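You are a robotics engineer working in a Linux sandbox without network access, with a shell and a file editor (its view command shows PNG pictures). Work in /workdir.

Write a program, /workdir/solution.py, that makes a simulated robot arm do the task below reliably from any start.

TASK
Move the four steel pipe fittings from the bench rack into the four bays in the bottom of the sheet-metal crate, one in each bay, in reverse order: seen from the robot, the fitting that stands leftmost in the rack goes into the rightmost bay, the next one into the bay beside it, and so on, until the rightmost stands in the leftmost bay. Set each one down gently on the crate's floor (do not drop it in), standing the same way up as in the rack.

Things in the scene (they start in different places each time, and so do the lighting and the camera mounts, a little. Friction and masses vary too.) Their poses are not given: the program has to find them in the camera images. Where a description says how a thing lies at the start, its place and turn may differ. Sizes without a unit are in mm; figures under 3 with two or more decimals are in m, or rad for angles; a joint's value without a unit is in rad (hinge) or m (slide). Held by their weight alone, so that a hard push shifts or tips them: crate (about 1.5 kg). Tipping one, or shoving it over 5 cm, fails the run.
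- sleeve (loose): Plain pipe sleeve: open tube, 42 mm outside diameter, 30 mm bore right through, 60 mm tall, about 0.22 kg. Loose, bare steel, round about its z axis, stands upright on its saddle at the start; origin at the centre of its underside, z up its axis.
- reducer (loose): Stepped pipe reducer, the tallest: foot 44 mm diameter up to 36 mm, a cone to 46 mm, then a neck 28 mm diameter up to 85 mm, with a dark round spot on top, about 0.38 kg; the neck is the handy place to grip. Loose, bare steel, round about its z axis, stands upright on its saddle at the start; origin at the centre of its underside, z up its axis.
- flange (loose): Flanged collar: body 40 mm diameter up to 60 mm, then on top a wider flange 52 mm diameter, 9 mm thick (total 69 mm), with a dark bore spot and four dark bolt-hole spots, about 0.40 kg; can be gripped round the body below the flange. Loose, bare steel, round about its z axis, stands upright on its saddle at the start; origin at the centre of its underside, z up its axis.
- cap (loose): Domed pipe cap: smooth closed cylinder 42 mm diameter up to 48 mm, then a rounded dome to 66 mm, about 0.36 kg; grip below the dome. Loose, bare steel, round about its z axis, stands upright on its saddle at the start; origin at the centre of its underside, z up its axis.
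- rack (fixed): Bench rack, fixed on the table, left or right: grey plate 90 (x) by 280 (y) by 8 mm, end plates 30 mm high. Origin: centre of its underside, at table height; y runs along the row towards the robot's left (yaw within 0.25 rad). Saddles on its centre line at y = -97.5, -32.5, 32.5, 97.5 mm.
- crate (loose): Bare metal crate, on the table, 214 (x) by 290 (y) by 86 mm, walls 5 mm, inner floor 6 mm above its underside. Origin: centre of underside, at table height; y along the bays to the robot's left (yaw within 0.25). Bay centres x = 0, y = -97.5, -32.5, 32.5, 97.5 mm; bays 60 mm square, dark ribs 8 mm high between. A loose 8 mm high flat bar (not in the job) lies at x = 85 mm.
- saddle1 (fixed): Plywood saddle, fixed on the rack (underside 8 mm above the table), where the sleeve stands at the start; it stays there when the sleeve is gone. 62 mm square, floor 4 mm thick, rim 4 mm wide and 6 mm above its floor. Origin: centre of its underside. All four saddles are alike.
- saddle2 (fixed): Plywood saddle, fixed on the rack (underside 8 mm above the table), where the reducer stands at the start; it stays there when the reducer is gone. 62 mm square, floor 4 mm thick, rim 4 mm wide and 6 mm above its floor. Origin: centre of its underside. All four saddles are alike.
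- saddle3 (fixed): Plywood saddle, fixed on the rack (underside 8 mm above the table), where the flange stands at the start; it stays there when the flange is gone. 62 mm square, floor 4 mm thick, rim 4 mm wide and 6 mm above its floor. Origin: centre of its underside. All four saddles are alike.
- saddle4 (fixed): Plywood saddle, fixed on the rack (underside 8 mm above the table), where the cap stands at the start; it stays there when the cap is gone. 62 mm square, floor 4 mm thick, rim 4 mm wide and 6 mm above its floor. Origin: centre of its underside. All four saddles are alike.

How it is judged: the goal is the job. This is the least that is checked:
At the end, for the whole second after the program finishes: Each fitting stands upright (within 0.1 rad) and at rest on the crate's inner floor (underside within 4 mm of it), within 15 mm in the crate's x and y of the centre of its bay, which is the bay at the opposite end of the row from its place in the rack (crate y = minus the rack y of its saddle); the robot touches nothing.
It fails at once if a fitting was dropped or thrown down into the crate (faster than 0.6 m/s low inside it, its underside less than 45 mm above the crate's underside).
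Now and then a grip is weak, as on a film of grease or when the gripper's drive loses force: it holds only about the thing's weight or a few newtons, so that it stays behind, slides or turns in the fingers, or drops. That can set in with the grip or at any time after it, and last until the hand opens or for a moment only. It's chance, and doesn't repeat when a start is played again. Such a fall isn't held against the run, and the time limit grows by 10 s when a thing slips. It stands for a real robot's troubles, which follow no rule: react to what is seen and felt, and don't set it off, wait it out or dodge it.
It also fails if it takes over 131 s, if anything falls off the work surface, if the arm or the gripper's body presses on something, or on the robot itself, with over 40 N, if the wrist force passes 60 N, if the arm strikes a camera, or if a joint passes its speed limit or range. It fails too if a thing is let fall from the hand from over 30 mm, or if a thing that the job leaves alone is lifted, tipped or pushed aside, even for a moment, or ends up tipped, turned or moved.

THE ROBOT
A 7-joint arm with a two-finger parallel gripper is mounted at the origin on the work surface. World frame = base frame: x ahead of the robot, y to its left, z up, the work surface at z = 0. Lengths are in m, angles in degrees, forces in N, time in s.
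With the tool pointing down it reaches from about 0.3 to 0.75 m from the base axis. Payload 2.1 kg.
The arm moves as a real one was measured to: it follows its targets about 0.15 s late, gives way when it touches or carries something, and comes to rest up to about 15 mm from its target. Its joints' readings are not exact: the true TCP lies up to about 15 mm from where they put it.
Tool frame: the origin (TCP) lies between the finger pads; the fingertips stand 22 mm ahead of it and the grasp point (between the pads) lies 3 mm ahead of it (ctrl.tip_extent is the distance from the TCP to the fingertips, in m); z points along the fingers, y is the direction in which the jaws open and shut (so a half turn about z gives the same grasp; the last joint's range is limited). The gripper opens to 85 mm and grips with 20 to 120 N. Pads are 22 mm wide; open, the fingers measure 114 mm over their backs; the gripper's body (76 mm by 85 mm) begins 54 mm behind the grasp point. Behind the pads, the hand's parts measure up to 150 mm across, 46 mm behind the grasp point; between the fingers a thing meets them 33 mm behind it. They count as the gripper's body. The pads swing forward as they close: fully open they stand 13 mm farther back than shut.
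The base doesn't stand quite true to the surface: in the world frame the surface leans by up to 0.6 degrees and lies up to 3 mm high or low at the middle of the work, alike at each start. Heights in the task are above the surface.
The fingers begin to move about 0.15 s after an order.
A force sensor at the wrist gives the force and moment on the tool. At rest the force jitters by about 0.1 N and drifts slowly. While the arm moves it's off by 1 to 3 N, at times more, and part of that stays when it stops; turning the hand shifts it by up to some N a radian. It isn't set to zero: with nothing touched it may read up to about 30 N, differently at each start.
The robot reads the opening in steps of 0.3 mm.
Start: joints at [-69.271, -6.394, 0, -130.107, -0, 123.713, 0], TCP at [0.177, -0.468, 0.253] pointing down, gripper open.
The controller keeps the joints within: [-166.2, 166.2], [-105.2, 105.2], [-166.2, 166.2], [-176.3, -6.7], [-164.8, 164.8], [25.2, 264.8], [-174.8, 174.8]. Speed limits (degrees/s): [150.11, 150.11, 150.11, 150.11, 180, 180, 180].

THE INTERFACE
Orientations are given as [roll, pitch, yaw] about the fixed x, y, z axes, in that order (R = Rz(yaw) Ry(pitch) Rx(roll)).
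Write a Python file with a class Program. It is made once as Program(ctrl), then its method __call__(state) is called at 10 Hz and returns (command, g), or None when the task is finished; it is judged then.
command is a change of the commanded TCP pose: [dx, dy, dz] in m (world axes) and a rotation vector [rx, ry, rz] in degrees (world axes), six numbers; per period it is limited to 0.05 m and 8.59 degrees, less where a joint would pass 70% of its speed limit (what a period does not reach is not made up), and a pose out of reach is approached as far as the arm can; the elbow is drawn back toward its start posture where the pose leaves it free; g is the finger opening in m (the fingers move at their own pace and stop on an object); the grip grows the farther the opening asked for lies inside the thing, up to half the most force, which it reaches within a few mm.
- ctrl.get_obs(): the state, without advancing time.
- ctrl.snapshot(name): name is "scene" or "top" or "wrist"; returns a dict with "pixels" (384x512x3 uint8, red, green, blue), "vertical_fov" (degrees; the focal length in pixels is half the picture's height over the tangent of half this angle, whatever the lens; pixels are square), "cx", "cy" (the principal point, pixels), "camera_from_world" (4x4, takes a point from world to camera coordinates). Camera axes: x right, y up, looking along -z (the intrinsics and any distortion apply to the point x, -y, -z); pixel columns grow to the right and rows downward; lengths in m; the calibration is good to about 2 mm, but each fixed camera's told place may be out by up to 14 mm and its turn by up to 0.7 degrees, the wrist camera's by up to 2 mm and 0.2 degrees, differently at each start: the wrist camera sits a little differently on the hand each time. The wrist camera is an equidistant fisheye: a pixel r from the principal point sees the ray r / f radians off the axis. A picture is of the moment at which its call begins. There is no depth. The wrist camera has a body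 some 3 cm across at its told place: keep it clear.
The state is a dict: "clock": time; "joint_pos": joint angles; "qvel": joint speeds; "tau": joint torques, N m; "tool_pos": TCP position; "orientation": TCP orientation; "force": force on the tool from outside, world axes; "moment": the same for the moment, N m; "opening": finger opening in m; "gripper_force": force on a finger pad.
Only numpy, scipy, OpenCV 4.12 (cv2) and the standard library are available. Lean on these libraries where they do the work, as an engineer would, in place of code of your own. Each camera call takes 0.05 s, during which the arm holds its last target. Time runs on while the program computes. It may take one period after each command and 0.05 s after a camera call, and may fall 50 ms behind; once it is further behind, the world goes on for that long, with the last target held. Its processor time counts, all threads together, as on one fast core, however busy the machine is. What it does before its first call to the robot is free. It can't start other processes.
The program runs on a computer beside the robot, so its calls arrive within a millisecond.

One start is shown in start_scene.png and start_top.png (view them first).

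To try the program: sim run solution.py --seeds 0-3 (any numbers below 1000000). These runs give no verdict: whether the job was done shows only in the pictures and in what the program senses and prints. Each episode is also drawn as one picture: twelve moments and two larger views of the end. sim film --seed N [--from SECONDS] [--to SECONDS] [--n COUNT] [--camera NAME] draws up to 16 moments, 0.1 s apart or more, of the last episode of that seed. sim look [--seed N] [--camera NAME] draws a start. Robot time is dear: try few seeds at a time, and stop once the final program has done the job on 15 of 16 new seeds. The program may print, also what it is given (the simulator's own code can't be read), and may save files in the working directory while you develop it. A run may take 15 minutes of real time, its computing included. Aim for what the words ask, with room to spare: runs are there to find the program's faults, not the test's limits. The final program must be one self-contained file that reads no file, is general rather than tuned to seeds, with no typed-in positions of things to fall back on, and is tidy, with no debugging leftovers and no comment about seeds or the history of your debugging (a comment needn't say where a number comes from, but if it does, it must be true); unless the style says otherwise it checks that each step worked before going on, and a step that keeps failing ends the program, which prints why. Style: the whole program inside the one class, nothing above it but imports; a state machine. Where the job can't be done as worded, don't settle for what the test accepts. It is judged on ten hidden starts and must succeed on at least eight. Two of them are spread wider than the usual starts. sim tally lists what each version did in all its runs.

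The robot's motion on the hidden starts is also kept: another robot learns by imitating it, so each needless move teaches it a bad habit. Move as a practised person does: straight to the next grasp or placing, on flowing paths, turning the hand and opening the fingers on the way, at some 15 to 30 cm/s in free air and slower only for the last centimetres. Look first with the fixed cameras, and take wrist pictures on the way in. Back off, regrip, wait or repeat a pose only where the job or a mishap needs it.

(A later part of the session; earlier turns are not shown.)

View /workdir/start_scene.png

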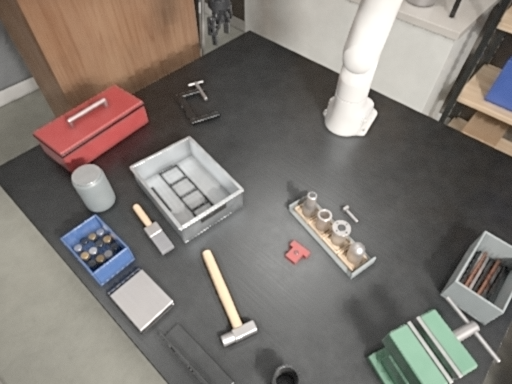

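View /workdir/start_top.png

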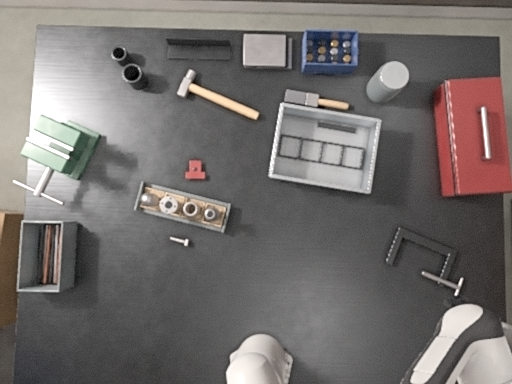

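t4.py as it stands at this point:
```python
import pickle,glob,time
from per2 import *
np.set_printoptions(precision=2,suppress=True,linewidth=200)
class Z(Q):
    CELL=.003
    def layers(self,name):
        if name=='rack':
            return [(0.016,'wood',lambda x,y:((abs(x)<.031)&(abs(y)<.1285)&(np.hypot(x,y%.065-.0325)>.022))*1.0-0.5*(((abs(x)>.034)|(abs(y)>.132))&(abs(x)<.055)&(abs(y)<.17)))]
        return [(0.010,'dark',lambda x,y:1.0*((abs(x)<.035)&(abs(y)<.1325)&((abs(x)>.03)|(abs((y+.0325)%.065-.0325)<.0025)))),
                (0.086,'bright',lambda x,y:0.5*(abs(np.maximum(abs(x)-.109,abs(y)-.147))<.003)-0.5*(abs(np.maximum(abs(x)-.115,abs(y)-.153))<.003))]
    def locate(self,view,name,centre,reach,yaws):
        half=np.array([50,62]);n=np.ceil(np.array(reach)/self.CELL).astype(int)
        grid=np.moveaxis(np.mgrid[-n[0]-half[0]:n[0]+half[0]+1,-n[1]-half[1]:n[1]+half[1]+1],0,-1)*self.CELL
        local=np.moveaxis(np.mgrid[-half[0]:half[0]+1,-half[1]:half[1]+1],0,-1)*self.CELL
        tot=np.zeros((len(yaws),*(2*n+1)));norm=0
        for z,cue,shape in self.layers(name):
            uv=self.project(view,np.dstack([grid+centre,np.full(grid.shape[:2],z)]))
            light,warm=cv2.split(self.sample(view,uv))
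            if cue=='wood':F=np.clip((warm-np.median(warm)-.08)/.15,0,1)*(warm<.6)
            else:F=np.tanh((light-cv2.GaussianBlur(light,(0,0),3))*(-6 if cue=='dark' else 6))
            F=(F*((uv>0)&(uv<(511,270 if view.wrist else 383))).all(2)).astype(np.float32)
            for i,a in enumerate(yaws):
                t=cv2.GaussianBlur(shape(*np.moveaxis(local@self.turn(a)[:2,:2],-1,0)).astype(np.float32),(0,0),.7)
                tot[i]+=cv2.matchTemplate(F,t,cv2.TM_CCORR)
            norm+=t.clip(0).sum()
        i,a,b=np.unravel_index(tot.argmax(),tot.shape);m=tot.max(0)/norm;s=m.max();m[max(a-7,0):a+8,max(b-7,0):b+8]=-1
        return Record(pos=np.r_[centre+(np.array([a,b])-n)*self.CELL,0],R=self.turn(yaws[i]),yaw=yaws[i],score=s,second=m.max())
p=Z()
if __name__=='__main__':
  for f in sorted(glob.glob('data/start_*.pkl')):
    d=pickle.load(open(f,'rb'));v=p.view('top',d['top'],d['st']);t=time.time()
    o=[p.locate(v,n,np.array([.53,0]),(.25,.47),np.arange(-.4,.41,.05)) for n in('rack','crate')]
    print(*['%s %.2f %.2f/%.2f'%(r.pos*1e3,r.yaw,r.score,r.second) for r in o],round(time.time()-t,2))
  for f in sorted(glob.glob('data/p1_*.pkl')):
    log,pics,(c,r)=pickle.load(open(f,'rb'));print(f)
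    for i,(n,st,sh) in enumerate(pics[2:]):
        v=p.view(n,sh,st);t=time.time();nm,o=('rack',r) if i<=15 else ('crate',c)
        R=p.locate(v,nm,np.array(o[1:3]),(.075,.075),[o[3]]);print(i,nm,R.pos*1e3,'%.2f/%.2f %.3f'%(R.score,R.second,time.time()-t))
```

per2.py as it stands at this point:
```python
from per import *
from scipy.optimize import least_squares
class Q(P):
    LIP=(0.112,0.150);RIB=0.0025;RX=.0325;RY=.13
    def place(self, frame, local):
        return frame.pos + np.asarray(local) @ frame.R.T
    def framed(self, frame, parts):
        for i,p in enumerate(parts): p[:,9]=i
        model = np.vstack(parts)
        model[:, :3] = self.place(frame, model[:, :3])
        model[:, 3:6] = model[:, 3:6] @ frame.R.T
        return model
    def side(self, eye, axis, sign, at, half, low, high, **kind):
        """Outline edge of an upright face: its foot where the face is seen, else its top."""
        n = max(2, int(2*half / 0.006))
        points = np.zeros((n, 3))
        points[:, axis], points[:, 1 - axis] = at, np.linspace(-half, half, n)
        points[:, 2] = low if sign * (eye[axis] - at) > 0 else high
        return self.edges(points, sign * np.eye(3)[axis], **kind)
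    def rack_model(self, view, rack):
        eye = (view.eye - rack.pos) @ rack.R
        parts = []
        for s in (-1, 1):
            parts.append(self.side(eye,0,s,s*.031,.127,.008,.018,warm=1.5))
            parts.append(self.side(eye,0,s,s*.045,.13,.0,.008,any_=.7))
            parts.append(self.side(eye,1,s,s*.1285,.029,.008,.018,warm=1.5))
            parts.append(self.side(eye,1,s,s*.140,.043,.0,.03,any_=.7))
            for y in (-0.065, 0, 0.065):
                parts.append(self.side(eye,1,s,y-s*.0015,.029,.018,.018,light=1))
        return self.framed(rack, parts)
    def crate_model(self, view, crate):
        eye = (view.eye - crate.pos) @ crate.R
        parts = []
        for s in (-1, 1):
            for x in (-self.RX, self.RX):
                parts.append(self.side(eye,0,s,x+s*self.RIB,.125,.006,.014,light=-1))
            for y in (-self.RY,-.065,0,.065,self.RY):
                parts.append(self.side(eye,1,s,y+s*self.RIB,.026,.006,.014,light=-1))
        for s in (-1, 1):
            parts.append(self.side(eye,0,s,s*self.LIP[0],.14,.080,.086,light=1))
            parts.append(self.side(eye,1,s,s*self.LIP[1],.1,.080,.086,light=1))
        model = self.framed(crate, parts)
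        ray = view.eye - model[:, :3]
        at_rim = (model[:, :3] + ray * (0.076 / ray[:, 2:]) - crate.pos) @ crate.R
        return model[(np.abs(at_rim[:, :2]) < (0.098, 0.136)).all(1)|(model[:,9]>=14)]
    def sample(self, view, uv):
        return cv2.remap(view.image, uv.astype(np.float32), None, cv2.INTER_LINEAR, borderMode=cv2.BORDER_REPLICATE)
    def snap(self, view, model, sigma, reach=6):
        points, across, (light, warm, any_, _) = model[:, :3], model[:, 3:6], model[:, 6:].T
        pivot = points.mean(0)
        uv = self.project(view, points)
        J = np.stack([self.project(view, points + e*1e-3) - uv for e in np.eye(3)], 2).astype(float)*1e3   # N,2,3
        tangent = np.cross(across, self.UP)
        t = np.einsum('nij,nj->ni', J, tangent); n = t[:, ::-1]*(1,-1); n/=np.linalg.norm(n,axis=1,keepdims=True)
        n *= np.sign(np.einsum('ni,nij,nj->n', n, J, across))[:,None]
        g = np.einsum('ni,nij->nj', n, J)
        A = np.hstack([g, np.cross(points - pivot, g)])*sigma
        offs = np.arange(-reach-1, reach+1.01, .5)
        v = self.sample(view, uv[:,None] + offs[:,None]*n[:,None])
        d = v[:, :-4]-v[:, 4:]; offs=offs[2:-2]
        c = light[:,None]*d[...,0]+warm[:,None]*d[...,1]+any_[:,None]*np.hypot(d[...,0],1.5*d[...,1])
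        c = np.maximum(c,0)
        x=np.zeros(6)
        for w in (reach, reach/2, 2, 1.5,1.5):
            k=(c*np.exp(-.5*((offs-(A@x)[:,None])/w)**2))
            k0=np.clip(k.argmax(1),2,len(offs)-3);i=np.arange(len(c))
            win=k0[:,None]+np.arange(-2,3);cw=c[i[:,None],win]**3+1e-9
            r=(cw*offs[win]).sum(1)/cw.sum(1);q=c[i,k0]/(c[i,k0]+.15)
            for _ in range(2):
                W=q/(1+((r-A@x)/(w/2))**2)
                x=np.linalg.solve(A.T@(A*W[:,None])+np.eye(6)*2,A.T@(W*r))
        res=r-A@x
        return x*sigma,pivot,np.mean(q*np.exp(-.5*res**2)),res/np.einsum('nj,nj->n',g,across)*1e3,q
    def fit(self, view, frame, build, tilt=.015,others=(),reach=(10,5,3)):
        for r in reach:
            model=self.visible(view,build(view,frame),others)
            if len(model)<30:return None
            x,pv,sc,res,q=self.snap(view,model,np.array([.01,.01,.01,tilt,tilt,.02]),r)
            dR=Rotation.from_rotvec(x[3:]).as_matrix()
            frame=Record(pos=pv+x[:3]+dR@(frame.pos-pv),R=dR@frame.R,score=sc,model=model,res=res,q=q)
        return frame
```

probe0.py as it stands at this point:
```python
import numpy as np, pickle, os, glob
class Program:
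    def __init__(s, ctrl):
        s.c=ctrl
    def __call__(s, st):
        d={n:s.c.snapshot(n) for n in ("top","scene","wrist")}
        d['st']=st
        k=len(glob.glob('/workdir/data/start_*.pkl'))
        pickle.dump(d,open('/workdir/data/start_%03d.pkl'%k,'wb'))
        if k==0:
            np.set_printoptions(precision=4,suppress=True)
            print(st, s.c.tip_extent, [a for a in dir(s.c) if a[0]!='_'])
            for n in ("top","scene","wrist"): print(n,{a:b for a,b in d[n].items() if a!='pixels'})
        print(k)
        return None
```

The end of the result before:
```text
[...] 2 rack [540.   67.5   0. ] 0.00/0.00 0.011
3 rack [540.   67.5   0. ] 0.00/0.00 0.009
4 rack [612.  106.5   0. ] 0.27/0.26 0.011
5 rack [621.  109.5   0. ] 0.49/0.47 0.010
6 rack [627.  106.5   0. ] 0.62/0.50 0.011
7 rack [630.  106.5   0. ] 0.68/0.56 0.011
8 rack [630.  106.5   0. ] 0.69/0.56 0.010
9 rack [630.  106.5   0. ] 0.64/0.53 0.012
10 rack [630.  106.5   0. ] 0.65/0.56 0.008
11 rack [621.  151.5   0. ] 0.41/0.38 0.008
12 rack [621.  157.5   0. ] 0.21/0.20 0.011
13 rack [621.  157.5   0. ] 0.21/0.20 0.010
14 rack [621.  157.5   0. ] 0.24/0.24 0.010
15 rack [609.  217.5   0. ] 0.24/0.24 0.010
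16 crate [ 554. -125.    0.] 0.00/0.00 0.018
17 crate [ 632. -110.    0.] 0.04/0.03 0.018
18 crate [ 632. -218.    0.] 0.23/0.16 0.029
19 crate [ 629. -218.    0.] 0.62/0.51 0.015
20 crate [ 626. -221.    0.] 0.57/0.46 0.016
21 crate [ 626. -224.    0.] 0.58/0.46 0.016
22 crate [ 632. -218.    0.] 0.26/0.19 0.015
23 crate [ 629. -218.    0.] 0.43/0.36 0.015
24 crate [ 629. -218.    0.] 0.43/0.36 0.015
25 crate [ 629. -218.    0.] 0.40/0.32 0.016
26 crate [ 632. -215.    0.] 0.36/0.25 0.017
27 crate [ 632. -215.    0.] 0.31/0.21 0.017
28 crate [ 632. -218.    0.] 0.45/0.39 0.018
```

```bash
cd /workdir; python3 - <<'E'
s=open('t4.py').read()
a=s.index("            return [(0.016");b=s.index("        return [(0.010")
s=s[:a]+"""            return [(0.017,'wood',lambda x,y:1.0*(abs(np.maximum(abs(x)-.0275,abs(y)-.125))<.0035)-.7*(abs(np.maximum(abs(x)-.038,abs(y)-.136))<.004)-.5*(abs(x)<.031)*(abs(abs(y)-.16)<.02))]\n"""+s[b:]
s=s.replace("F=np.clip((warm-np.median(warm)-.08)/.15,0,1)*(warm<.6)","F=np.clip((warm-np.median(warm)-.05)/.15,0,1)*(warm<.6)-.3")
open('t4.py','w').write(s)
E
OMP_NUM_THREADS=1 OPENBLAS_NUM_THREADS=1 python3 t4.py | grep -v crate
```

```text
[611. 138.   0.] 0.25 0.76/0.58 [ 620. -186.    0.] -0.05 0.98/0.59 0.26
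[ 461. -189.    0.] -0.25 0.82/0.61 [569. 342.   0.] 0.10 0.80/0.55 0.28
[ 548. -216.    0.] -0.20 0.80/0.65 [620. 243.   0.] -0.25 0.83/0.55 0.25
[521. 222.   0.] 0.05 0.85/0.76 [ 560. -165.    0.] -0.15 0.87/0.57 0.44
[554. 162.   0.] -0.10 0.85/0.61 [ 461. -225.    0.] -0.25 1.02/0.63 0.25
[ 566. -111.    0.] -0.20 0.78/0.57 [599. 306.   0.] -0.15 0.79/0.54 0.28
[ 611. -168.    0.] 0.15 0.78/0.55 [503. 159.   0.] -0.05 0.90/0.56 0.24
[443. 264.   0.] -0.15 0.85/0.76 [ 638. -153.    0.] 0.15 0.96/0.59 0.22
[ 602. -213.    0.] -0.05 0.80/0.57 [617. 189.   0.] -0.10 0.90/0.55 0.3
[467. 147.   0.] 0.15 0.83/0.58 [ 614. -144.    0.] 0.20 1.03/0.64 0.3
[ 533. -213.    0.] -0.25 0.81/0.59 [413. 186.   0.] -0.20 0.90/0.56 0.3
[ 593. -294.    0.] -0.15 0.78/0.56 [485. 183.   0.] 0.15 0.90/0.56 0.29
[497. 267.   0.] -0.15 0.83/0.62 [ 617. -240.    0.] -0.20 1.07/0.63 0.24
[482. 231.   0.] -0.15 0.81/0.63 [ 476. -219.    0.] -0.25 0.95/0.60 0.3
[464. 117.   0.] 0.20 0.82/0.60 [ 617. -189.    0.] 0.10 0.95/0.64 0.26
[548. -69.   0.] -0.25 0.78/0.67 [473. 303.   0.] -0.10 0.84/0.51 0.24
data/p1_5482.pkl
0 rack [ 435.5 -195.5    0. ] 0.34/0.29 0.010
1 rack [ 435.5 -195.5    0. ] 0.35/0.30 0.008
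2 rack [ 438.5 -198.5    0. ] 0.32/0.29 0.009
3 rack [ 444.5 -201.5    0. ] 0.36/0.29 0.009
4 rack [ 447.5 -201.5    0. ] 0.40/0.33 0.011
5 rack [ 450.5 -204.5    0. ] 0.46/0.39 0.010
6 rack [ 450.5 -207.5    0. ] 0.47/0.43 0.009
7 rack [ 453.5 -201.5    0. ] 0.52/0.50 0.011
8 rack [ 453.5 -201.5    0. ] 0.53/0.50 0.011
9 rack [ 453.5 -201.5    0. ] 0.46/0.36 0.009
10 rack [ 453.5 -201.5    0. ] 0.45/0.40 0.009
11 rack [ 456.5 -201.5    0. ] 0.61/0.51 0.008
12 rack [ 459.5 -201.5    0. ] 0.42/0.35 0.009
13 rack [ 459.5 -201.5    0. ] 0.41/0.34 0.008
14 rack [ 459.5 -201.5    0. ] 0.49/0.42 0.009
15 rack [ 459.5 -201.5    0. ] 0.49/0.41 0.008
data/p1_5977.pkl
0 rack [ 514.  -225.5    0. ] 0.31/0.26 0.009
1 rack [ 514.  -225.5    0. ] 0.33/0.28 0.009
2 rack [ 517.  -228.5    0. ] 0.46/0.40 0.009
3 rack [ 520.  -228.5    0. ] 0.51/0.50 0.009
4 rack [ 526.  -231.5    0. ] 0.49/0.42 0.009
5 rack [ 532.  -237.5    0. ] 0.48/0.43 0.009
6 rack [ 523.  -285.5    0. ] 0.52/0.52 0.009
7 rack [ 532.  -249.5    0. ] 0.61/0.61 0.009
8 rack [ 541.  -204.5    0. ] 0.61/0.61 0.009
9 rack [ 541.  -204.5    0. ] 0.57/0.53 0.010
10 rack [ 541.  -204.5    0. ] 0.60/0.52 0.009
11 rack [ 538.  -228.5    0. ] 0.61/0.50 0.009
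12 rack [ 538.  -231.5    0. ] 0.42/0.35 0.009
13 rack [ 538.  -231.5    0. ] 0.42/0.35 0.009
14 rack [ 541.  -231.5    0. ] 0.52/0.44 0.009
15 rack [ 541.  -231.5    0. ] 0.52/0.45 0.008
data/p1_6342.pkl
0 rack [681.   85.5   0. ] 0.00/0.00 0.008
1 rack [648.  127.5   0. ] 0.00/0.00 0.008
2 rack [672.  112.5   0. ] 0.00/0.00 0.008
3 rack [540.   67.5   0. ] 0.07/0.06 0.009
4 rack [612.  109.5   0. ] 0.33/0.28 0.008
5 rack [621.  109.5   0. ] 0.48/0.41 0.008
6 rack [627.  106.5   0. ] 0.56/0.52 0.008
7 rack [630.  103.5   0. ] 0.67/0.63 0.008
8 rack [630.  106.5   0. ] 0.71/0.65 0.007
9 rack [639.   67.5   0. ] 0.59/0.57 0.009
10 rack [636.   76.5   0. ] 0.59/0.55 0.008
11 rack [630.  112.5   0. ] 0.47/0.39 0.011
12 rack [630.  112.5   0. ] 0.34/0.26 0.009
13 rack [630.  112.5   0. ] 0.34/0.26 0.009
14 rack [633.  109.5   0. ] 0.38/0.30 0.008
15 rack [633.  109.5   0. ] 0.38/0.30 0.008
```

```bash
cd /workdir; cat > t5.py <<'E'
from t4 import *
o=[]
for f in sorted(glob.glob('data/p1_*.pkl')):
    log,pics,(c,r)=pickle.load(open(f,'rb'))
    row=[]
    for i in (0,8,10,13):
        n,st,sh=pics[i];v=p.view(n,sh,st);w=v.image[...,1]
        row.append(np.clip((w-np.median(w))*500+60,0,255).astype(np.uint8))
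    o.append(np.hstack(row))
cv2.imwrite('pics/z.png',np.vstack(o))
E
python3 t5.py
```

View /workdir/pics/z.png

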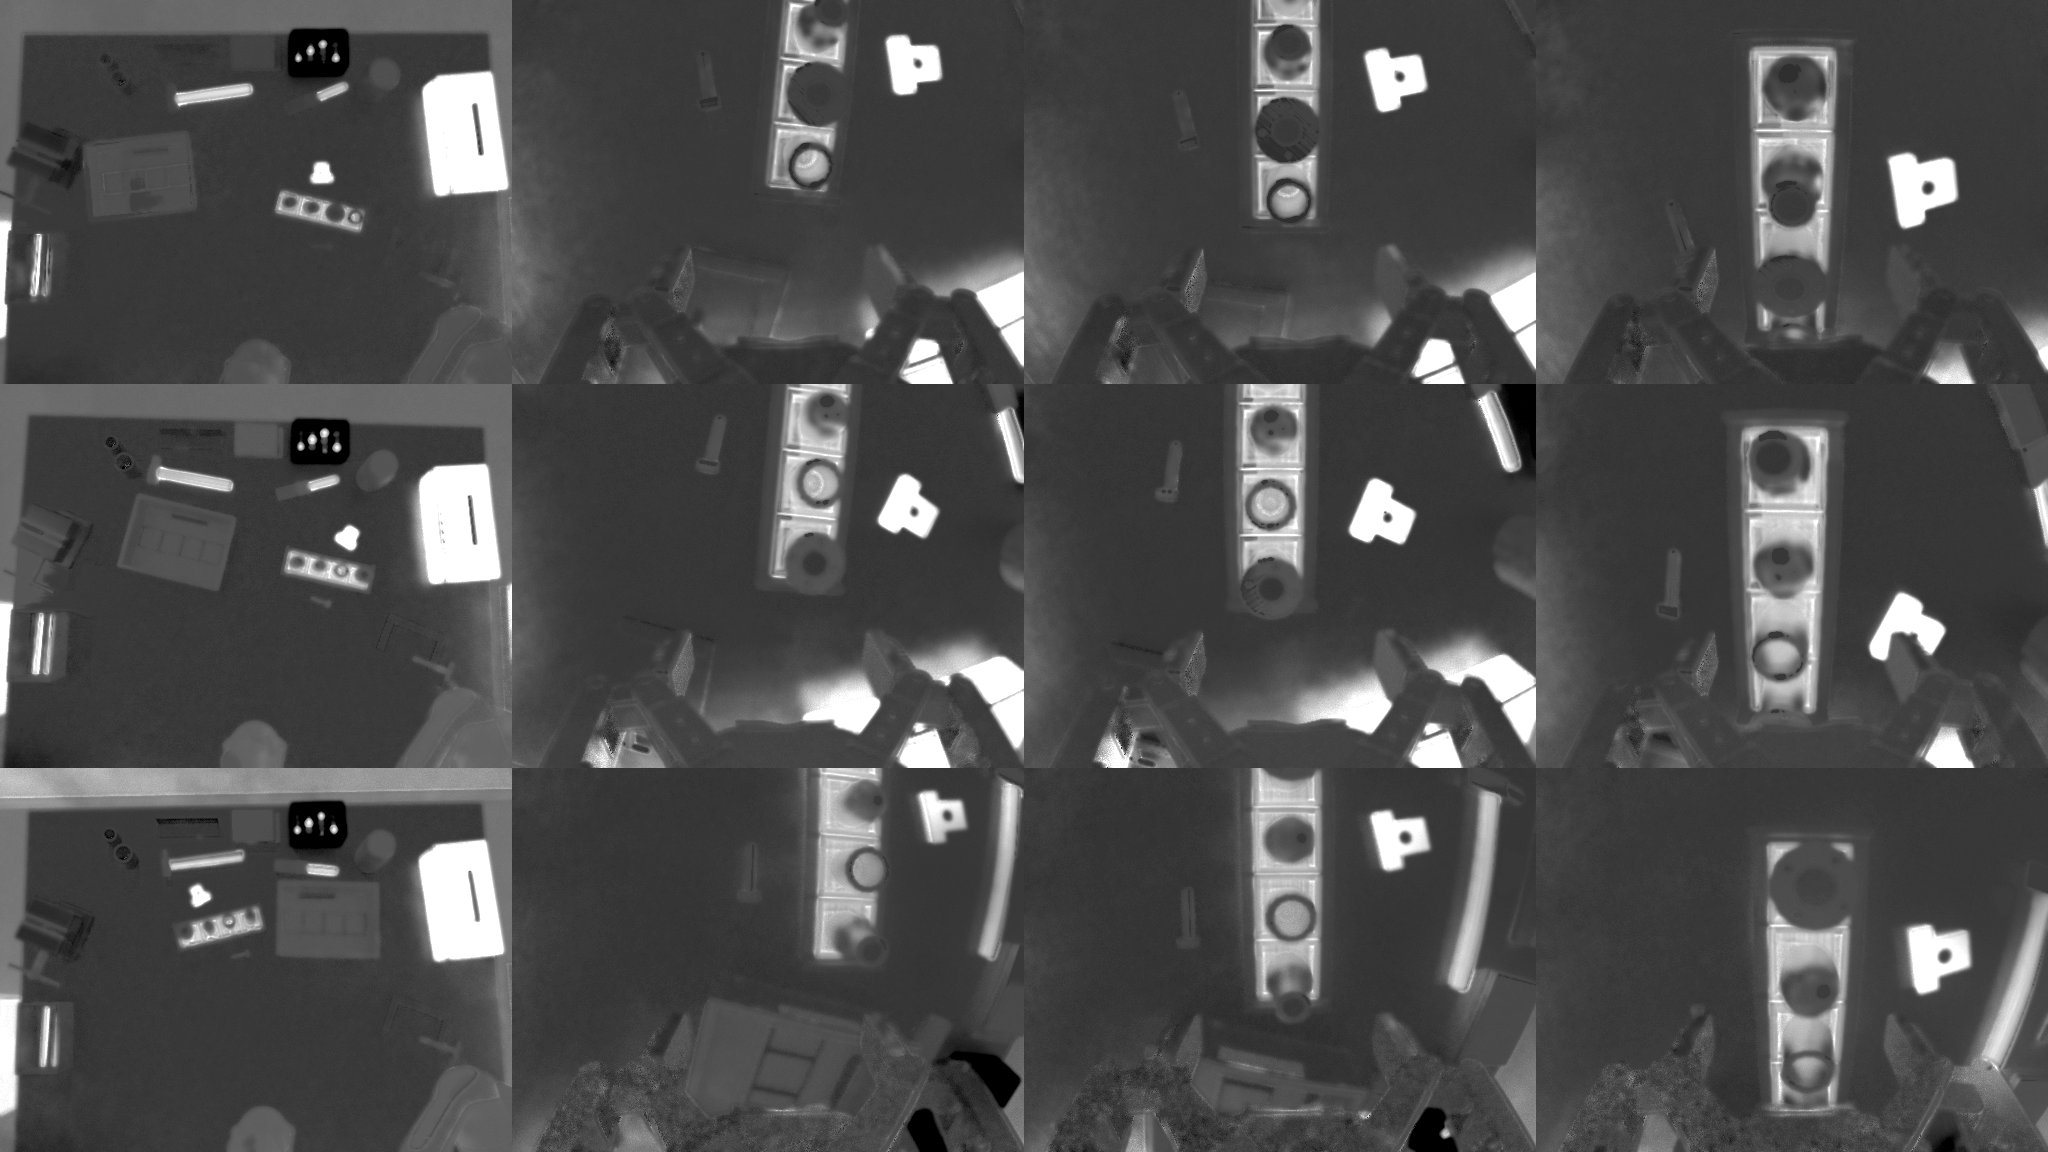

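```bash
cd /workdir; cat > solution.py <<'E'
import itertools
from types import SimpleNamespace as Record

import cv2
import numpy as np
from scipy.optimize import linear_sum_assignment
from scipy.spatial.transform import Rotation


class Program:
    UP = np.array([0.0, 0.0, 1.0])
    ROW = (0.0975, 0.0325, -0.0325, -0.0975)
    KINDS = {
        "sleeve": Record(profile=((21, 0), (21, 60)), spot=15, grip=0.035, width=0.042),
        "reducer": Record(profile=((22, 0), (22, 36), (14, 46), (14, 85)), spot=10, grip=0.068, width=0.028),
        "flange": Record(profile=((20, 0), (20, 60), (26, 60), (26, 69)), spot=12, grip=0.059, width=0.052),
        "cap": Record(profile=((21, 0), (21, 48), (19.4, 54.9), (14.8, 60.7), (8, 64.6), (1, 66)),
                      spot=0, grip=0.039, width=0.042),
    }
    SADDLE_FLOOR, CRATE_FLOOR = 0.012, 0.006
    CLEAR = 0.118
    PAD = 0.003
    PERIOD, LAG = 0.1, 0.17
    SPEED, ACCEL, CREEP = 0.28, 0.6, 0.035
    CELL = 0.003

    def __init__(self, ctrl):
        cv2.setNumThreads(1)
        self.ctrl = ctrl
        self.state, self.ticks = self.survey, 0
        self.ref = None
        self.plan = np.zeros((0, 5))
        self.bias = np.zeros(6)
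        self.servo = True
        self.opening = 0.085
        self.last_look = -np.inf
        self.evidence = np.zeros((4, 4))
        self.holding = False

    def __call__(self, obs):
        self.obs = obs
        self.tcp = np.array(obs["tool_pos"])
        self.hand = Rotation.from_euler("xyz", obs["orientation"], degrees=True)
        if self.ref is None:
            self.ref = np.r_[self.tcp, np.radians(obs["orientation"][2]), 0.0]
            self.sent = (self.tcp, self.hand)
            self.history = [(obs["clock"], np.r_[self.tcp, 0, 0, 0])]
        while True:
            following = self.state()
            self.ticks += 1
            if following is None:
                break
            self.state, self.ticks = following, 0
        if self.state == self.ended:
            return None
        return self.command(), self.opening

    # ------------------------------------------------------------------ states

    def survey(self):
        view = self.look("top")
        found = [self.locate(view, name, (0.53, 0.0), (0.27, 0.50), np.arange(-0.4, 0.41, 0.05))
                 for name in ("rack", "crate")]
        if min(frame.score for frame in found) < 0.45:
            return self.stop("the top camera shows no rack or no crate") if self.ticks >= 3 else None
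        self.rack, self.crate = found
        self.fittings = [Record(y=y, kind=None, frame=self.rack, local=np.array([0, y, self.SADDLE_FLOOR]), done=False, seen=0)
                         for y in self.ROW]
        return self.choose

    def choose(self):
        waiting = [f for f in self.fittings if not f.done]
        if not waiting:
            return self.finish
        self.job = waiting[0]
        self.job.seen = 0
        return self.approach

    def approach(self):
        job = self.job
        if self.ticks and self.away(self.base(job)) < 0.13 and self.look_due():
            self.sight_job()
        self.steer(xy=self.base(job), z=self.rack.pos[2] + self.CLEAR + self.ctrl.tip_extent + (0 if job.kind else 0.02), yaw=self.yaw(self.rack) - np.pi / 2)
        if job.kind and self.ticks > 3:
            self.opening = self.KINDS[job.kind].width + 0.033
        if job.seen and self.ticks_left() <= 4:
            return self.descend
        if self.ticks > 100:
            return self.stop("the fitting is not seen")

    def descend(self):
        job = self.job
        goal = self.base(job) + self.UP * (self.KINDS[job.kind].grip + self.PAD)
        if self.tcp[2] - goal[2] > 0.035 and self.look_due():
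            self.sight_job()
            goal = self.base(job) + self.UP * (self.KINDS[job.kind].grip + self.PAD)
        self.steer(xy=goal, z=goal[2], speed=0.16)
        if not len(self.plan) and (np.linalg.norm(self.tcp - goal) < 0.004 or self.ticks > 25):
            return self.grip

    def grip(self):
        self.opening = self.KINDS[self.job.kind].width - 0.015
        if self.ticks >= 2:
            self.servo = False
        if self.ticks > 2 and self.obs["gripper_force"] > 15:
            self.holding = True
            self.held = self.tcp - self.base(self.job)
            self.held[:2] = 0
            return self.lift
        if self.ticks > 15:
            return self.stop("no grip")

    def lift(self):
        self.servo = True
        self.steer(z=self.rack.pos[2] + self.CLEAR + self.held[2], speed=0.22)
        if self.ticks_left() <= 4:
            self.crate.fresh = False
            return self.carry

    def carry(self):
        if self.obs["gripper_force"] < 1 and self.obs["opening"] < self.KINDS[self.job.kind].width - 0.01:
            return self.stop("lost")
        if self.away(self.bay()) < 0.13 and self.look_due():
            self.sight_crate()
        self.steer(xy=self.bay(), yaw=self.yaw(self.crate) - np.pi / 2)
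        if self.crate.fresh and self.ticks_left() <= 4:
            return self.lower
        if self.ticks > 100:
            return self.stop("the crate is not seen")

    def lower(self):
        if self.tcp[2] - self.held[2] - self.bay()[2] > 0.06 and self.look_due():
            self.sight_crate()
        goal = self.bay() + self.held
        self.steer(xy=goal, z=goal[2] + 0.012, speed=0.18)
        if self.ticks_left() <= 1:
            return self.touch

    def touch(self):
        if self.ticks == 0:
            self.rest = self.obs["force"][2]
        if self.obs["force"][2] - self.rest > 6:
            self.halt()
            return self.release
        if self.ticks > 25:
            return self.stop("no floor")
        self.creep()

    def release(self):
        self.servo = False
        self.opening = self.KINDS[self.job.kind].width + 0.033
        if self.obs["opening"] > self.opening - 0.022:
            self.holding = False
            self.job.done, self.job.frame, self.job.local = True, self.crate, np.array([0, -self.job.y, self.CRATE_FLOOR])
            return self.withdraw

    def withdraw(self):
        self.servo = True
        self.steer(z=self.crate.pos[2] + self.CLEAR + self.ctrl.tip_extent, speed=0.22)
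        if self.ticks_left() <= 3:
            self.look("wrist")
            return self.choose

    def finish(self):
        if not len(self.plan) and self.ticks > 4:
            self.look("wrist")
            return self.ended

    def stop(self, why):
        print("Stopped:", why)
        return self.ended

    def ended(self):
        return None

    # ------------------------------------------------------------------ motion

    def steer(self, xy=None, z=None, yaw=None, tilt=None, speed=None):
        """Lay a smooth move over those already planned, so that together they end at the goal."""
        aim = self.ref + self.plan.sum(0)
        goal = [*((None, None) if xy is None else xy[:2]), z, yaw, tilt]
        change = np.array([0.0 if g is None else g - a for g, a in zip(goal, aim)])
        length = max(np.linalg.norm(change[:3]), 0.25 * np.abs(change[3:]).max())
        if length < 0.0005:
            return
        speed = min(speed or self.SPEED, np.sqrt(length * self.ACCEL))
        ramp = speed / self.ACCEL
        count = max(2, int(np.ceil((length / speed + ramp) / self.PERIOD)))
        t = (np.arange(count) + 0.5) * self.PERIOD
        pace = np.minimum(np.minimum(t, t[::-1]), ramp)
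        self.plan = np.pad(self.plan, ((0, max(0, count - len(self.plan))), (0, 0)))
        self.plan[:count] += np.outer(pace / pace.sum(), change)

    def creep(self):
        self.plan = np.array([[0, 0, -self.CREEP * self.PERIOD, 0, 0]])

    def halt(self):
        self.plan = np.zeros((0, 5))

    def ticks_left(self):
        return len(self.plan)

    def away(self, point):
        return np.linalg.norm(self.tcp[:2] - point[:2])

    def command(self):
        times, poses = zip(*self.history[-8:])
        expected = np.array([np.interp(self.obs["clock"] - self.LAG, times, p) for p in np.transpose(poses)])
        recent = np.abs(poses[-1] - expected)
        if self.servo:
            turned = poses[-1][3:] - expected[3:] + (self.hand * self.sent[1].inv()).as_rotvec()
            error = np.r_[self.tcp - expected[:3], turned]
            gain = 0.45 / (1 + (recent / [0.02, 0.02, 0.012, 0.05, 0.05, 0.05]) ** 2)
            self.bias += gain * (-error - self.bias)
            self.bias = np.clip(self.bias, -np.repeat([0.02, 0.05], 3), np.repeat([0.02, 0.05], 3))
        if len(self.plan):
            self.ref, self.plan = self.ref + self.plan[0], self.plan[1:]
        position = self.ref[:3] + self.bias[:3]
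        rotation = Rotation.from_rotvec(self.bias[3:]) * Rotation.from_euler("xyz", [np.pi, self.ref[4], self.ref[3]])
        step = np.r_[position - self.sent[0], (rotation * self.sent[1].inv()).as_rotvec()]
        self.sent = (position, rotation)
        now = self.ctrl.get_obs()["clock"]
        self.history += [(now, poses[-1]), (now + self.PERIOD - 1e-3, poses[-1] + step)]
        return np.r_[step[:3], np.degrees(step[3:])]

    # ------------------------------------------------------------------ where things are

    @staticmethod
    def turn(yaw):
        return Rotation.from_rotvec([0, 0, yaw]).as_matrix()

    @staticmethod
    def yaw(frame):
        return np.arctan2(frame.R[1, 0], frame.R[0, 0])

    @staticmethod
    def place(frame, local):
        return frame.pos + np.asarray(local) @ frame.R.T

    def base(self, fitting):
        return self.place(fitting.frame, fitting.local)

    def bay(self):
        return self.place(self.crate, (0, -self.job.y, self.CRATE_FLOOR))

    def look_due(self):
        return self.obs["clock"] - self.last_look > 0.22

    def sight_frame(self, view, frame, others):
        guess = frame if frame.locked else self.locate(view, frame.name, frame.pos[:2], (0.055, 0.055), [self.yaw(frame)])
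        if not frame.locked and guess.score < 0.25:
            return False
        fit = self.fit_frame(view, guess, others)
        if fit is None or fit.score < 0.27:
            return False
        frame.pos, frame.R, frame.locked = fit.pos, fit.R, True
        return True

    def sight_crate(self):
        view = self.look("wrist")
        others = [(f.kind, self.base(f), self.UP) for f in self.fittings if f.done]
        others.append((self.job.kind, view.tcp - self.held, self.UP))
        if self.sight_frame(view, self.crate, others):
            self.crate.fresh = True

    def sight_job(self):
        view = self.look("wrist")
        job = self.job
        waiting = [f for f in self.fittings if not f.done]
        if not self.sight_frame(view, self.rack, [(f.kind, self.base(f), self.UP) for f in waiting if f.kind]):
            return
        if not job.seen or job is self.fittings[0]:
            self.identify(view, waiting)
        model = self.visible(view, self.fitting_model(view, job.kind, self.base(job), self.UP))
        if len(model) > 40:
            shift, score = self.align(view, model, 0.005)
            if score > 0.25:
                job.local = job.local + shift @ self.rack.R
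                job.seen += 1

    def identify(self, view, waiting):
        for f in waiting:
            base = self.place(self.rack, (0, f.y, self.SADDLE_FLOOR))
            spots = [self.visible(view, self.spot_model(kind, base, self.UP)) for kind in self.KINDS if self.KINDS[kind].spot]
            if min(map(len, spots)) >= 28:
                self.evidence[self.ROW.index(f.y)] += [self.align(view, spot, 0.005)[1] for spot in spots] + [0.3]
        for f, kind in zip(self.fittings, linear_sum_assignment(self.evidence, maximize=True)[1]):
            f.kind = list(self.KINDS)[kind]

    # ------------------------------------------------------------------ pictures

    def look(self, name):
        obs = self.ctrl.get_obs()
        self.last_look = obs["clock"]
        return self.make_view(name, self.ctrl.snapshot(name), obs)

    def make_view(self, name, shot, obs):
        rgb = cv2.GaussianBlur(shot["pixels"].astype(np.float32), (0, 0), 0.6)
        grey = cv2.cvtColor(rgb, cv2.COLOR_RGB2GRAY) + 25
        T = np.asarray(shot["camera_from_world"])
        return Record(
            image=cv2.merge([np.log(grey), (rgb[..., 0] - rgb[..., 2]) / grey]), wrist=name == "wrist",
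            R=T[:3, :3] * [[1], [-1], [-1]], eye=-T[:3, :3].T @ T[:3, 3], centre=np.array([shot["cx"], shot["cy"]]),
            focal=rgb.shape[0] / 2 / np.tan(np.radians(shot["vertical_fov"]) / 2), tcp=np.array(obs["tool_pos"]),
            hand=Rotation.from_euler("xyz", obs["orientation"], degrees=True).as_matrix(), opening=obs["opening"])

    @staticmethod
    def project(view, points):
        q = (points - view.eye) @ view.R.T
        r = np.hypot(q[..., 0], q[..., 1]) + 1e-9
        scale = np.arctan2(r, q[..., 2]) / r if view.wrist else 1 / q[..., 2]
        return q[..., :2] * view.focal * scale[..., None] + view.centre

    @staticmethod
    def sample(view, uv):
        return cv2.remap(view.image, uv.astype(np.float32), None, cv2.INTER_LINEAR, borderMode=cv2.BORDER_REPLICATE)

    def in_sight(self, view, points):
        uv = self.project(view, points)
        seen = ((uv > 5) & (uv < np.array(view.image.shape[1::-1]) - 5)).all(-1)
        if view.wrist:
            eye = (view.eye - view.tcp) @ view.hand
            ray = (points - view.eye) @ view.hand
            for x in (-0.014, 0.012):
                t = (x - eye[0]) / np.maximum(ray[..., 0], 1e-6)
                y, z = eye[1] + t * ray[..., 1], eye[2] + t * ray[..., 2]
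                seen &= ~((t < 1) & ((z < -0.028) | ((z < 0.024) & (np.abs(y) > view.opening / 2 - 0.002))))
        return seen

    def visible(self, view, model, others=()):
        points = model[:, :3]
        seen = self.in_sight(view, points)
        for kind, base, axis in others:
            mask, middle, facing = self.silhouette(view, kind, base, axis)
            rays = (points - view.eye) @ facing
            distance = np.linalg.norm(middle - view.eye)
            u, v = np.clip(rays[:, :2] / rays[:, 2:] * distance / 0.0005 + 128, 0, 255).astype(int).T
            seen &= (cv2.dilate(mask, np.ones((7, 7)))[v, u] == 0) | (rays[:, 2] < distance - 0.02)
        return model[seen]

    @staticmethod
    def templates(name, x, y):
        x, y = np.abs(x), np.abs(y)
        if name == "rack":
            rim = np.maximum(x - 0.031, y - 0.1285)
            beyond = (x < 0.031) & (np.abs(y - 0.16) < 0.02)
            return [(0.017, "wood", (np.abs(rim + 0.0035) < 0.0035) - 0.7 * (np.abs(rim - 0.007) < 0.004) - 0.5 * beyond)]
        ribs = (x < 0.035) & (y < 0.1325) & ((x > 0.03) | (np.abs((y + 0.0325) % 0.065 - 0.0325) < 0.0025))
        lip = np.maximum(x - 0.112, y - 0.150)
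        return [(0.010, "dark", 1.0 * ribs), (0.086, "bright", -0.5 * np.sign(lip) * (np.abs(lip) < 0.006))]

    def locate(self, view, name, centre, reach, yaws):
        half, span = np.array([50, 62]), np.ceil(np.divide(reach, self.CELL)).astype(int)
        local, ground = (np.moveaxis(np.mgrid[-i:i + 1, -j:j + 1], 0, -1) * self.CELL for i, j in (half, half + span))
        cues = {}
        for z, cue, _ in self.templates(name, 0.0, 0.0):
            points = np.dstack([ground + centre, np.full(ground.shape[:2], z)])
            light, warm = cv2.split(self.sample(view, self.project(view, points)))
            if cue == "wood":
                image = np.clip((warm - np.median(warm) - 0.05) / 0.15, 0, 1) * (warm < 0.6) - 0.3
            else:
                image = np.tanh((light - cv2.GaussianBlur(light, (0, 0), 3)) * (6 if cue == "bright" else -6))
            cues[cue] = np.float32(image * self.in_sight(view, points))
        best = Record(score=-np.inf)
        for yaw in yaws:
            layers = [(cues[cue], cv2.GaussianBlur(np.float32(shape), (0, 0), 0.7))
                      for _, cue, shape in self.templates(name, *np.moveaxis(local @ self.turn(yaw)[:2, :2], -1, 0))]
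            match = sum(cv2.matchTemplate(*layer, cv2.TM_CCORR) for layer in layers)
            _, score, _, (j, i) = cv2.minMaxLoc(match / sum(shape.clip(0).sum() for _, shape in layers))
            if score > best.score:
                best = Record(name=name, pos=np.r_[centre + ((i, j) - span) * self.CELL, 0], R=self.turn(yaw),
                              score=score, locked=False)
        return best

    @staticmethod
    def edges(points, across, light=0.0, warm=0.0, either=0.0):
        return np.hstack([points, np.broadcast_to(across, points.shape), np.tile([light, warm, either], (len(points), 1))])

    def frame_model(self, view, frame):
        eye = (view.eye - frame.pos) @ frame.R
        parts = []

        def face(axis, sign, at, half, foot, top, **contrast):
            points = np.zeros((int(half / 0.003), 3))
            points[:, axis], points[:, 1 - axis] = at, np.linspace(-half, half, len(points))
            points[:, 2] = foot if sign * (eye[axis] - at) > 0 else top
            if frame.name == "crate" and top < 0.08:
                at_rim = points + (eye - points) * (0.086 - points[:, 2:]) / (eye[2] - points[:, 2:])
                points = points[(np.abs(at_rim[:, :2]) < (0.098, 0.136)).all(1)]
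            parts.append(self.edges(self.place(frame, points), sign * frame.R[:, axis], **contrast))

        for s in (-1, 1):
            if frame.name == "rack":
                face(0, s, s * 0.0318, 0.127, 0.008, 0.018, warm=1.5)
                face(1, s, s * 0.1293, 0.029, 0.008, 0.018, warm=1.5)
                face(0, s, s * 0.045, 0.130, 0.0, 0.008, either=0.7)
                face(1, s, s * 0.140, 0.043, 0.0, 0.030, either=0.7)
                for y in (-0.065, 0, 0.065):
                    face(1, s, y - s * 0.0013, 0.029, 0.018, 0.018, light=1)
            else:
                face(0, s, s * 0.112, 0.140, 0.080, 0.086, light=1)
                face(1, s, s * 0.150, 0.100, 0.080, 0.086, light=1)
                for x in (-0.0325, 0.0325):
                    face(0, s, x + s * 0.0018, 0.125, 0.006, 0.014, light=-1)
                for y in np.arange(-2, 3) * 0.065:
                    face(1, s, y + s * 0.0022, 0.026, 0.006, 0.014, light=-1)
        return np.vstack(parts)

    @staticmethod
    def contrast(model, step):
        light, warm, either = model[:, 6:].T
        value = light * step[..., 0] + warm * step[..., 1] + either * np.hypot(step[..., 0], 1.5 * step[..., 1])
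        return value / (np.abs(value) + 0.15)

    def across_picture(self, view, model):
        points, across = model[:, :3], model[:, 3:6]
        uv = self.project(view, points)
        jacobian = np.stack([self.project(view, points + 1e-4 * e) - uv for e in np.eye(3)], 2) * 1e4
        return uv, jacobian

    def fit_frame(self, view, frame, others):
        spread = np.array([0.01, 0.01, 0.01, 0.015, 0.015, 0.02])
        fit = Record(name=frame.name, pos=frame.pos, R=frame.R)
        for reach in (12, 6, 3):
            model = self.visible(view, self.frame_model(view, fit), others)
            if len(model) < 50:
                return None
            points, across = model[:, :3], model[:, 3:6]
            uv, jacobian = self.across_picture(view, model)
            normal = np.einsum("nij,nj->ni", jacobian, np.cross(across, self.UP))[:, ::-1] * (1, -1)
            normal *= np.sign(np.einsum("ni,nij,nj->n", normal, jacobian, across))[:, None]
            normal /= np.linalg.norm(normal, axis=1, keepdims=True)
            slope = np.einsum("ni,nij->nj", normal, jacobian)
            pivot = points.mean(0)
            A = np.hstack([slope, np.cross(points - pivot, slope)]) * spread
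            offsets = np.arange(-reach - 1, reach + 1.1, 0.5)
            values = self.sample(view, uv + offsets[:, None, None] * normal)
            strength = self.contrast(model, values[:-4] - values[4:]).clip(1e-3, 0.999)
            offsets, sharp, each = offsets[2:-2], strength / (1 - strength), np.arange(len(model))
            x = np.zeros(6)
            for width in (reach, reach / 2, 2, 1.5, 1.5):
                peak = (sharp * np.exp(-0.5 * ((offsets[:, None] - A @ x) / width) ** 2)).argmax(0).clip(2, len(offsets) - 3)
                window = peak + np.arange(-2, 3)[:, None]
                found = np.average(offsets[window], 0, sharp[window, each] ** 3)
                for _ in range(2):
                    weight = strength[peak, each] / (1 + (2 * (found - A @ x) / width) ** 2)
                    x = np.linalg.solve(A.T * weight @ A + 2 * np.eye(6), A.T * weight @ found)
            fit.score = np.mean(strength[peak, each] * np.exp(-0.5 * (found - A @ x) ** 2))
            turn = Rotation.from_rotvec((x * spread)[3:]).as_matrix()
            fit.pos, fit.R = pivot + (x * spread)[:3] + turn @ (fit.pos - pivot), turn @ fit.R
        return fit

    def square_to(self, axis):
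        """Rotation matrix whose third column lies along the axis."""
        z = axis / np.linalg.norm(axis)
        x = np.cross(np.eye(3)[np.abs(z).argmin()], z)
        x /= np.linalg.norm(x)
        return np.c_[x, np.cross(z, x), z]

    def circle(self, axis):
        angles = np.linspace(0, 2 * np.pi, 32, endpoint=False)
        return np.c_[np.cos(angles), np.sin(angles)] @ self.square_to(axis)[:, :2].T

    def silhouette(self, view, kind, base, axis):
        profile = np.array(self.KINDS[kind].profile) / 1000
        middle = base + axis * profile[-1, 1] / 2
        facing = self.square_to(middle - view.eye)
        rings = (base - view.eye + self.circle(axis) * profile[:, :1, None] + axis * profile[:, 1:, None]) @ facing
        cells = rings[..., :2] / rings[..., 2:] * np.linalg.norm(middle - view.eye) / 0.0005 + 128
        cells = np.int32(np.round(cells * 16))
        mask = np.zeros((256, 256), np.uint8)
        for pair in zip(cells, cells[1:]):
            cv2.fillConvexPoly(mask, cv2.convexHull(np.vstack(pair)), 1, shift=4)
        return mask, middle, facing

    def spot_model(self, kind, base, axis):
        shape, circle = self.KINDS[kind], self.circle(axis)
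        return self.edges(base + (axis * shape.profile[-1][1] + circle * shape.spot) / 1000, circle, light=-1)

    def fitting_model(self, view, kind, base, axis):
        mask, middle, facing = self.silhouette(view, kind, base, axis)
        outline = cv2.findContours(mask, cv2.RETR_EXTERNAL, cv2.CHAIN_APPROX_NONE)[0][0][:, 0] - 128.0
        along = (np.roll(outline, -4, 0) - np.roll(outline, 4, 0))[::6]
        across = along[:, ::-1] * (-1, 1) / np.linalg.norm(along, axis=1, keepdims=True)
        parts = [self.edges(middle + outline[::6] * 0.0005 @ facing[:, :2].T, across @ facing[:, :2].T, either=1)]
        if self.KINDS[kind].spot and axis @ facing[:, 2] < -0.4:
            radius, height = np.array(self.KINDS[kind].profile[-1]) / 1000
            circle = self.circle(axis)
            parts += [self.spot_model(kind, base, axis), self.edges(base + axis * height + circle * radius, circle, either=1)]
        return np.vstack(parts)

    def align(self, view, model, reach):
        uv, jacobian = self.across_picture(view, model)
        normal = np.einsum("nij,nj->ni", jacobian, model[:, 3:6])
        normal *= 1.2 / np.linalg.norm(normal, axis=1, keepdims=True)
        best = np.zeros(3)
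        for span, step in ((reach, 0.001), (0.001, 0.00033)):
            line = np.arange(-span, span + step / 2, step)
            shifts = best + np.array(list(itertools.product(line, line, [0])))
            moved = uv + np.tensordot(shifts, jacobian, (1, 2))
            scores = self.contrast(model, self.sample(view, moved - normal) - self.sample(view, moved + normal)).mean(1)
            best = shifts[scores.argmax()]
        return best, scores.max()
E
cat > mkdev.sh <<'E'
#!/bin/bash
# dev.py = solution + logging subclass
sed 's/^class Program:/class Base:/' solution.py > dev.py; cat logwrap.py >> dev.py; [ -n "$1" ] && cat $1 >> dev.py; true
E
chmod +x mkdev.sh
cat > logwrap.py <<'E'


import pickle, time, traceback, os
np.set_printoptions(precision=1, suppress=True, linewidth=200)
class Program(Base):
    def __init__(s, ctrl):
        super().__init__(ctrl); s.L=[]; s.P=[]; s.N=[]; s.prev=None; s.tag=None
    def note(s, *a):
        s.N.append((s.obs['clock'], ' '.join(str(x) for x in a)))
    def make_view(s, name, shot, obs):
        v=super().make_view(name, shot, obs)
        s.P.append(dict(name=name, shot=shot, obs=obs, state=s.state.__name__, models=[], kind=getattr(getattr(s,'job',None),'kind',None))); v.rec=s.P[-1]
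        return v
    def fit_frame(s, view, frame, others):
        f=super().fit_frame(view, frame, others)
        if f is None: s.note('fit none')
        else:
            s.note('fit', f.name, f.pos*1e3, Rotation.from_matrix(f.R).as_euler('xyz',degrees=True), '%.2f'%f.score)
            view.rec['frame']=dict(vars(f))
        return f
    def locate(s, *a):
        f=super().locate(*a); s.note('locate', f.name, f.pos*1e3, '%.2f'%f.score); return f
    def align(s, view, model, reach, *a, **k):
        r=super().align(view, model, reach, *a, **k)
        if len(model)>32:
            s.note('align', r[0]*1e3, '%.2f'%r[1], len(model)); view.rec['models'].append(model[:,:3]+r[0])
        return r
    def identify(s, *a):
        e=s.evidence.copy(); r=super().identify(*a); s.note('ident', ((s.evidence-e)*100).astype(int).tolist(), [f.kind for f in s.fittings]); return r
    def __call__(s, obs):
        t=time.process_time()
        try: r=super().__call__(obs)
        except Exception: traceback.print_exc(file=__import__('sys').stdout); r=None
        s.L.append(dict(obs=obs, state=s.state.__name__, ref=s.ref.copy(), bias=s.bias.copy(), g=s.opening, cpu=time.process_time()-t, cmd=r))
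        if s.tag is None: s.tag='%04d'%(int(s.P[0]['shot']['pixels'][::8,::8].mean()*1000+abs(s.P[0]['shot']['camera_from_world'][0,3])*1e6)%10000)
        if r is None or (obs['clock']>126 and obs['clock']<126.3) :
            s.save()
        return r
    def save(s):
        n='/workdir/data/run_%d_%s.pkl'%(time.time()%1e6,s.tag)
        pickle.dump((s.L,s.P,s.N),open(n,'wb')); print('log',n)
E
cat > show.py <<'E'
import pickle,sys,numpy as np
np.set_printoptions(precision=1,suppress=True,linewidth=220,floatmode='fixed')
L,P,N=pickle.load(open(sys.argv[1],'rb'));a,b=[float(x) for x in sys.argv[2:4]] if len(sys.argv)>3 else (0,999)
for l in L:
    o=l['obs'];t=o['clock']
    if not a<=t<=b:continue
    print('%5.2f %-8s'%(t,l['state'][:8]),o['tool_pos']*1e3,'e',(o['tool_pos']-l['ref'][:3])*1e3,'r',np.array([(o['orientation'][0])%360-180,o['orientation'][1]]),'F',o['force'],'M',o['moment'][:2]*10,'%.1f %.0f'%(o['opening']*1e3,o['gripper_force']),'%.0fms'%(l['cpu']*1e3) if l['cpu']>.02 else '')
    for tt,s in N:
        if tt==t:print('        ',s)
E
./mkdev.sh; sim run dev.py --seeds 0-1
```

```text
seed 0: ran (37.05 s, 0.05 s of it while the program computed)
  peaks (forces smoothed over 0.04 s; joint_speed as a share of its limit): {'wrist_N': 16.07, 'joint_speed': 0.3}
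  printed:
    log /workdir/data/run_216026_2631.pkl
seed 1: ran (14.6 s, 0.05 s of it while the program computed)
  peaks (forces smoothed over 0.04 s; joint_speed as a share of its limit): {'wrist_N': 8.18, 'joint_speed': 0.28}
  printed:
    Stopped: lost
    log /workdir/data/run_215980_8378.pkl
seed 0 drawn, picture: /workdir/pics/film_21_0.png
seed 1 drawn, picture: /workdir/pics/film_21_1.png
2 run
```

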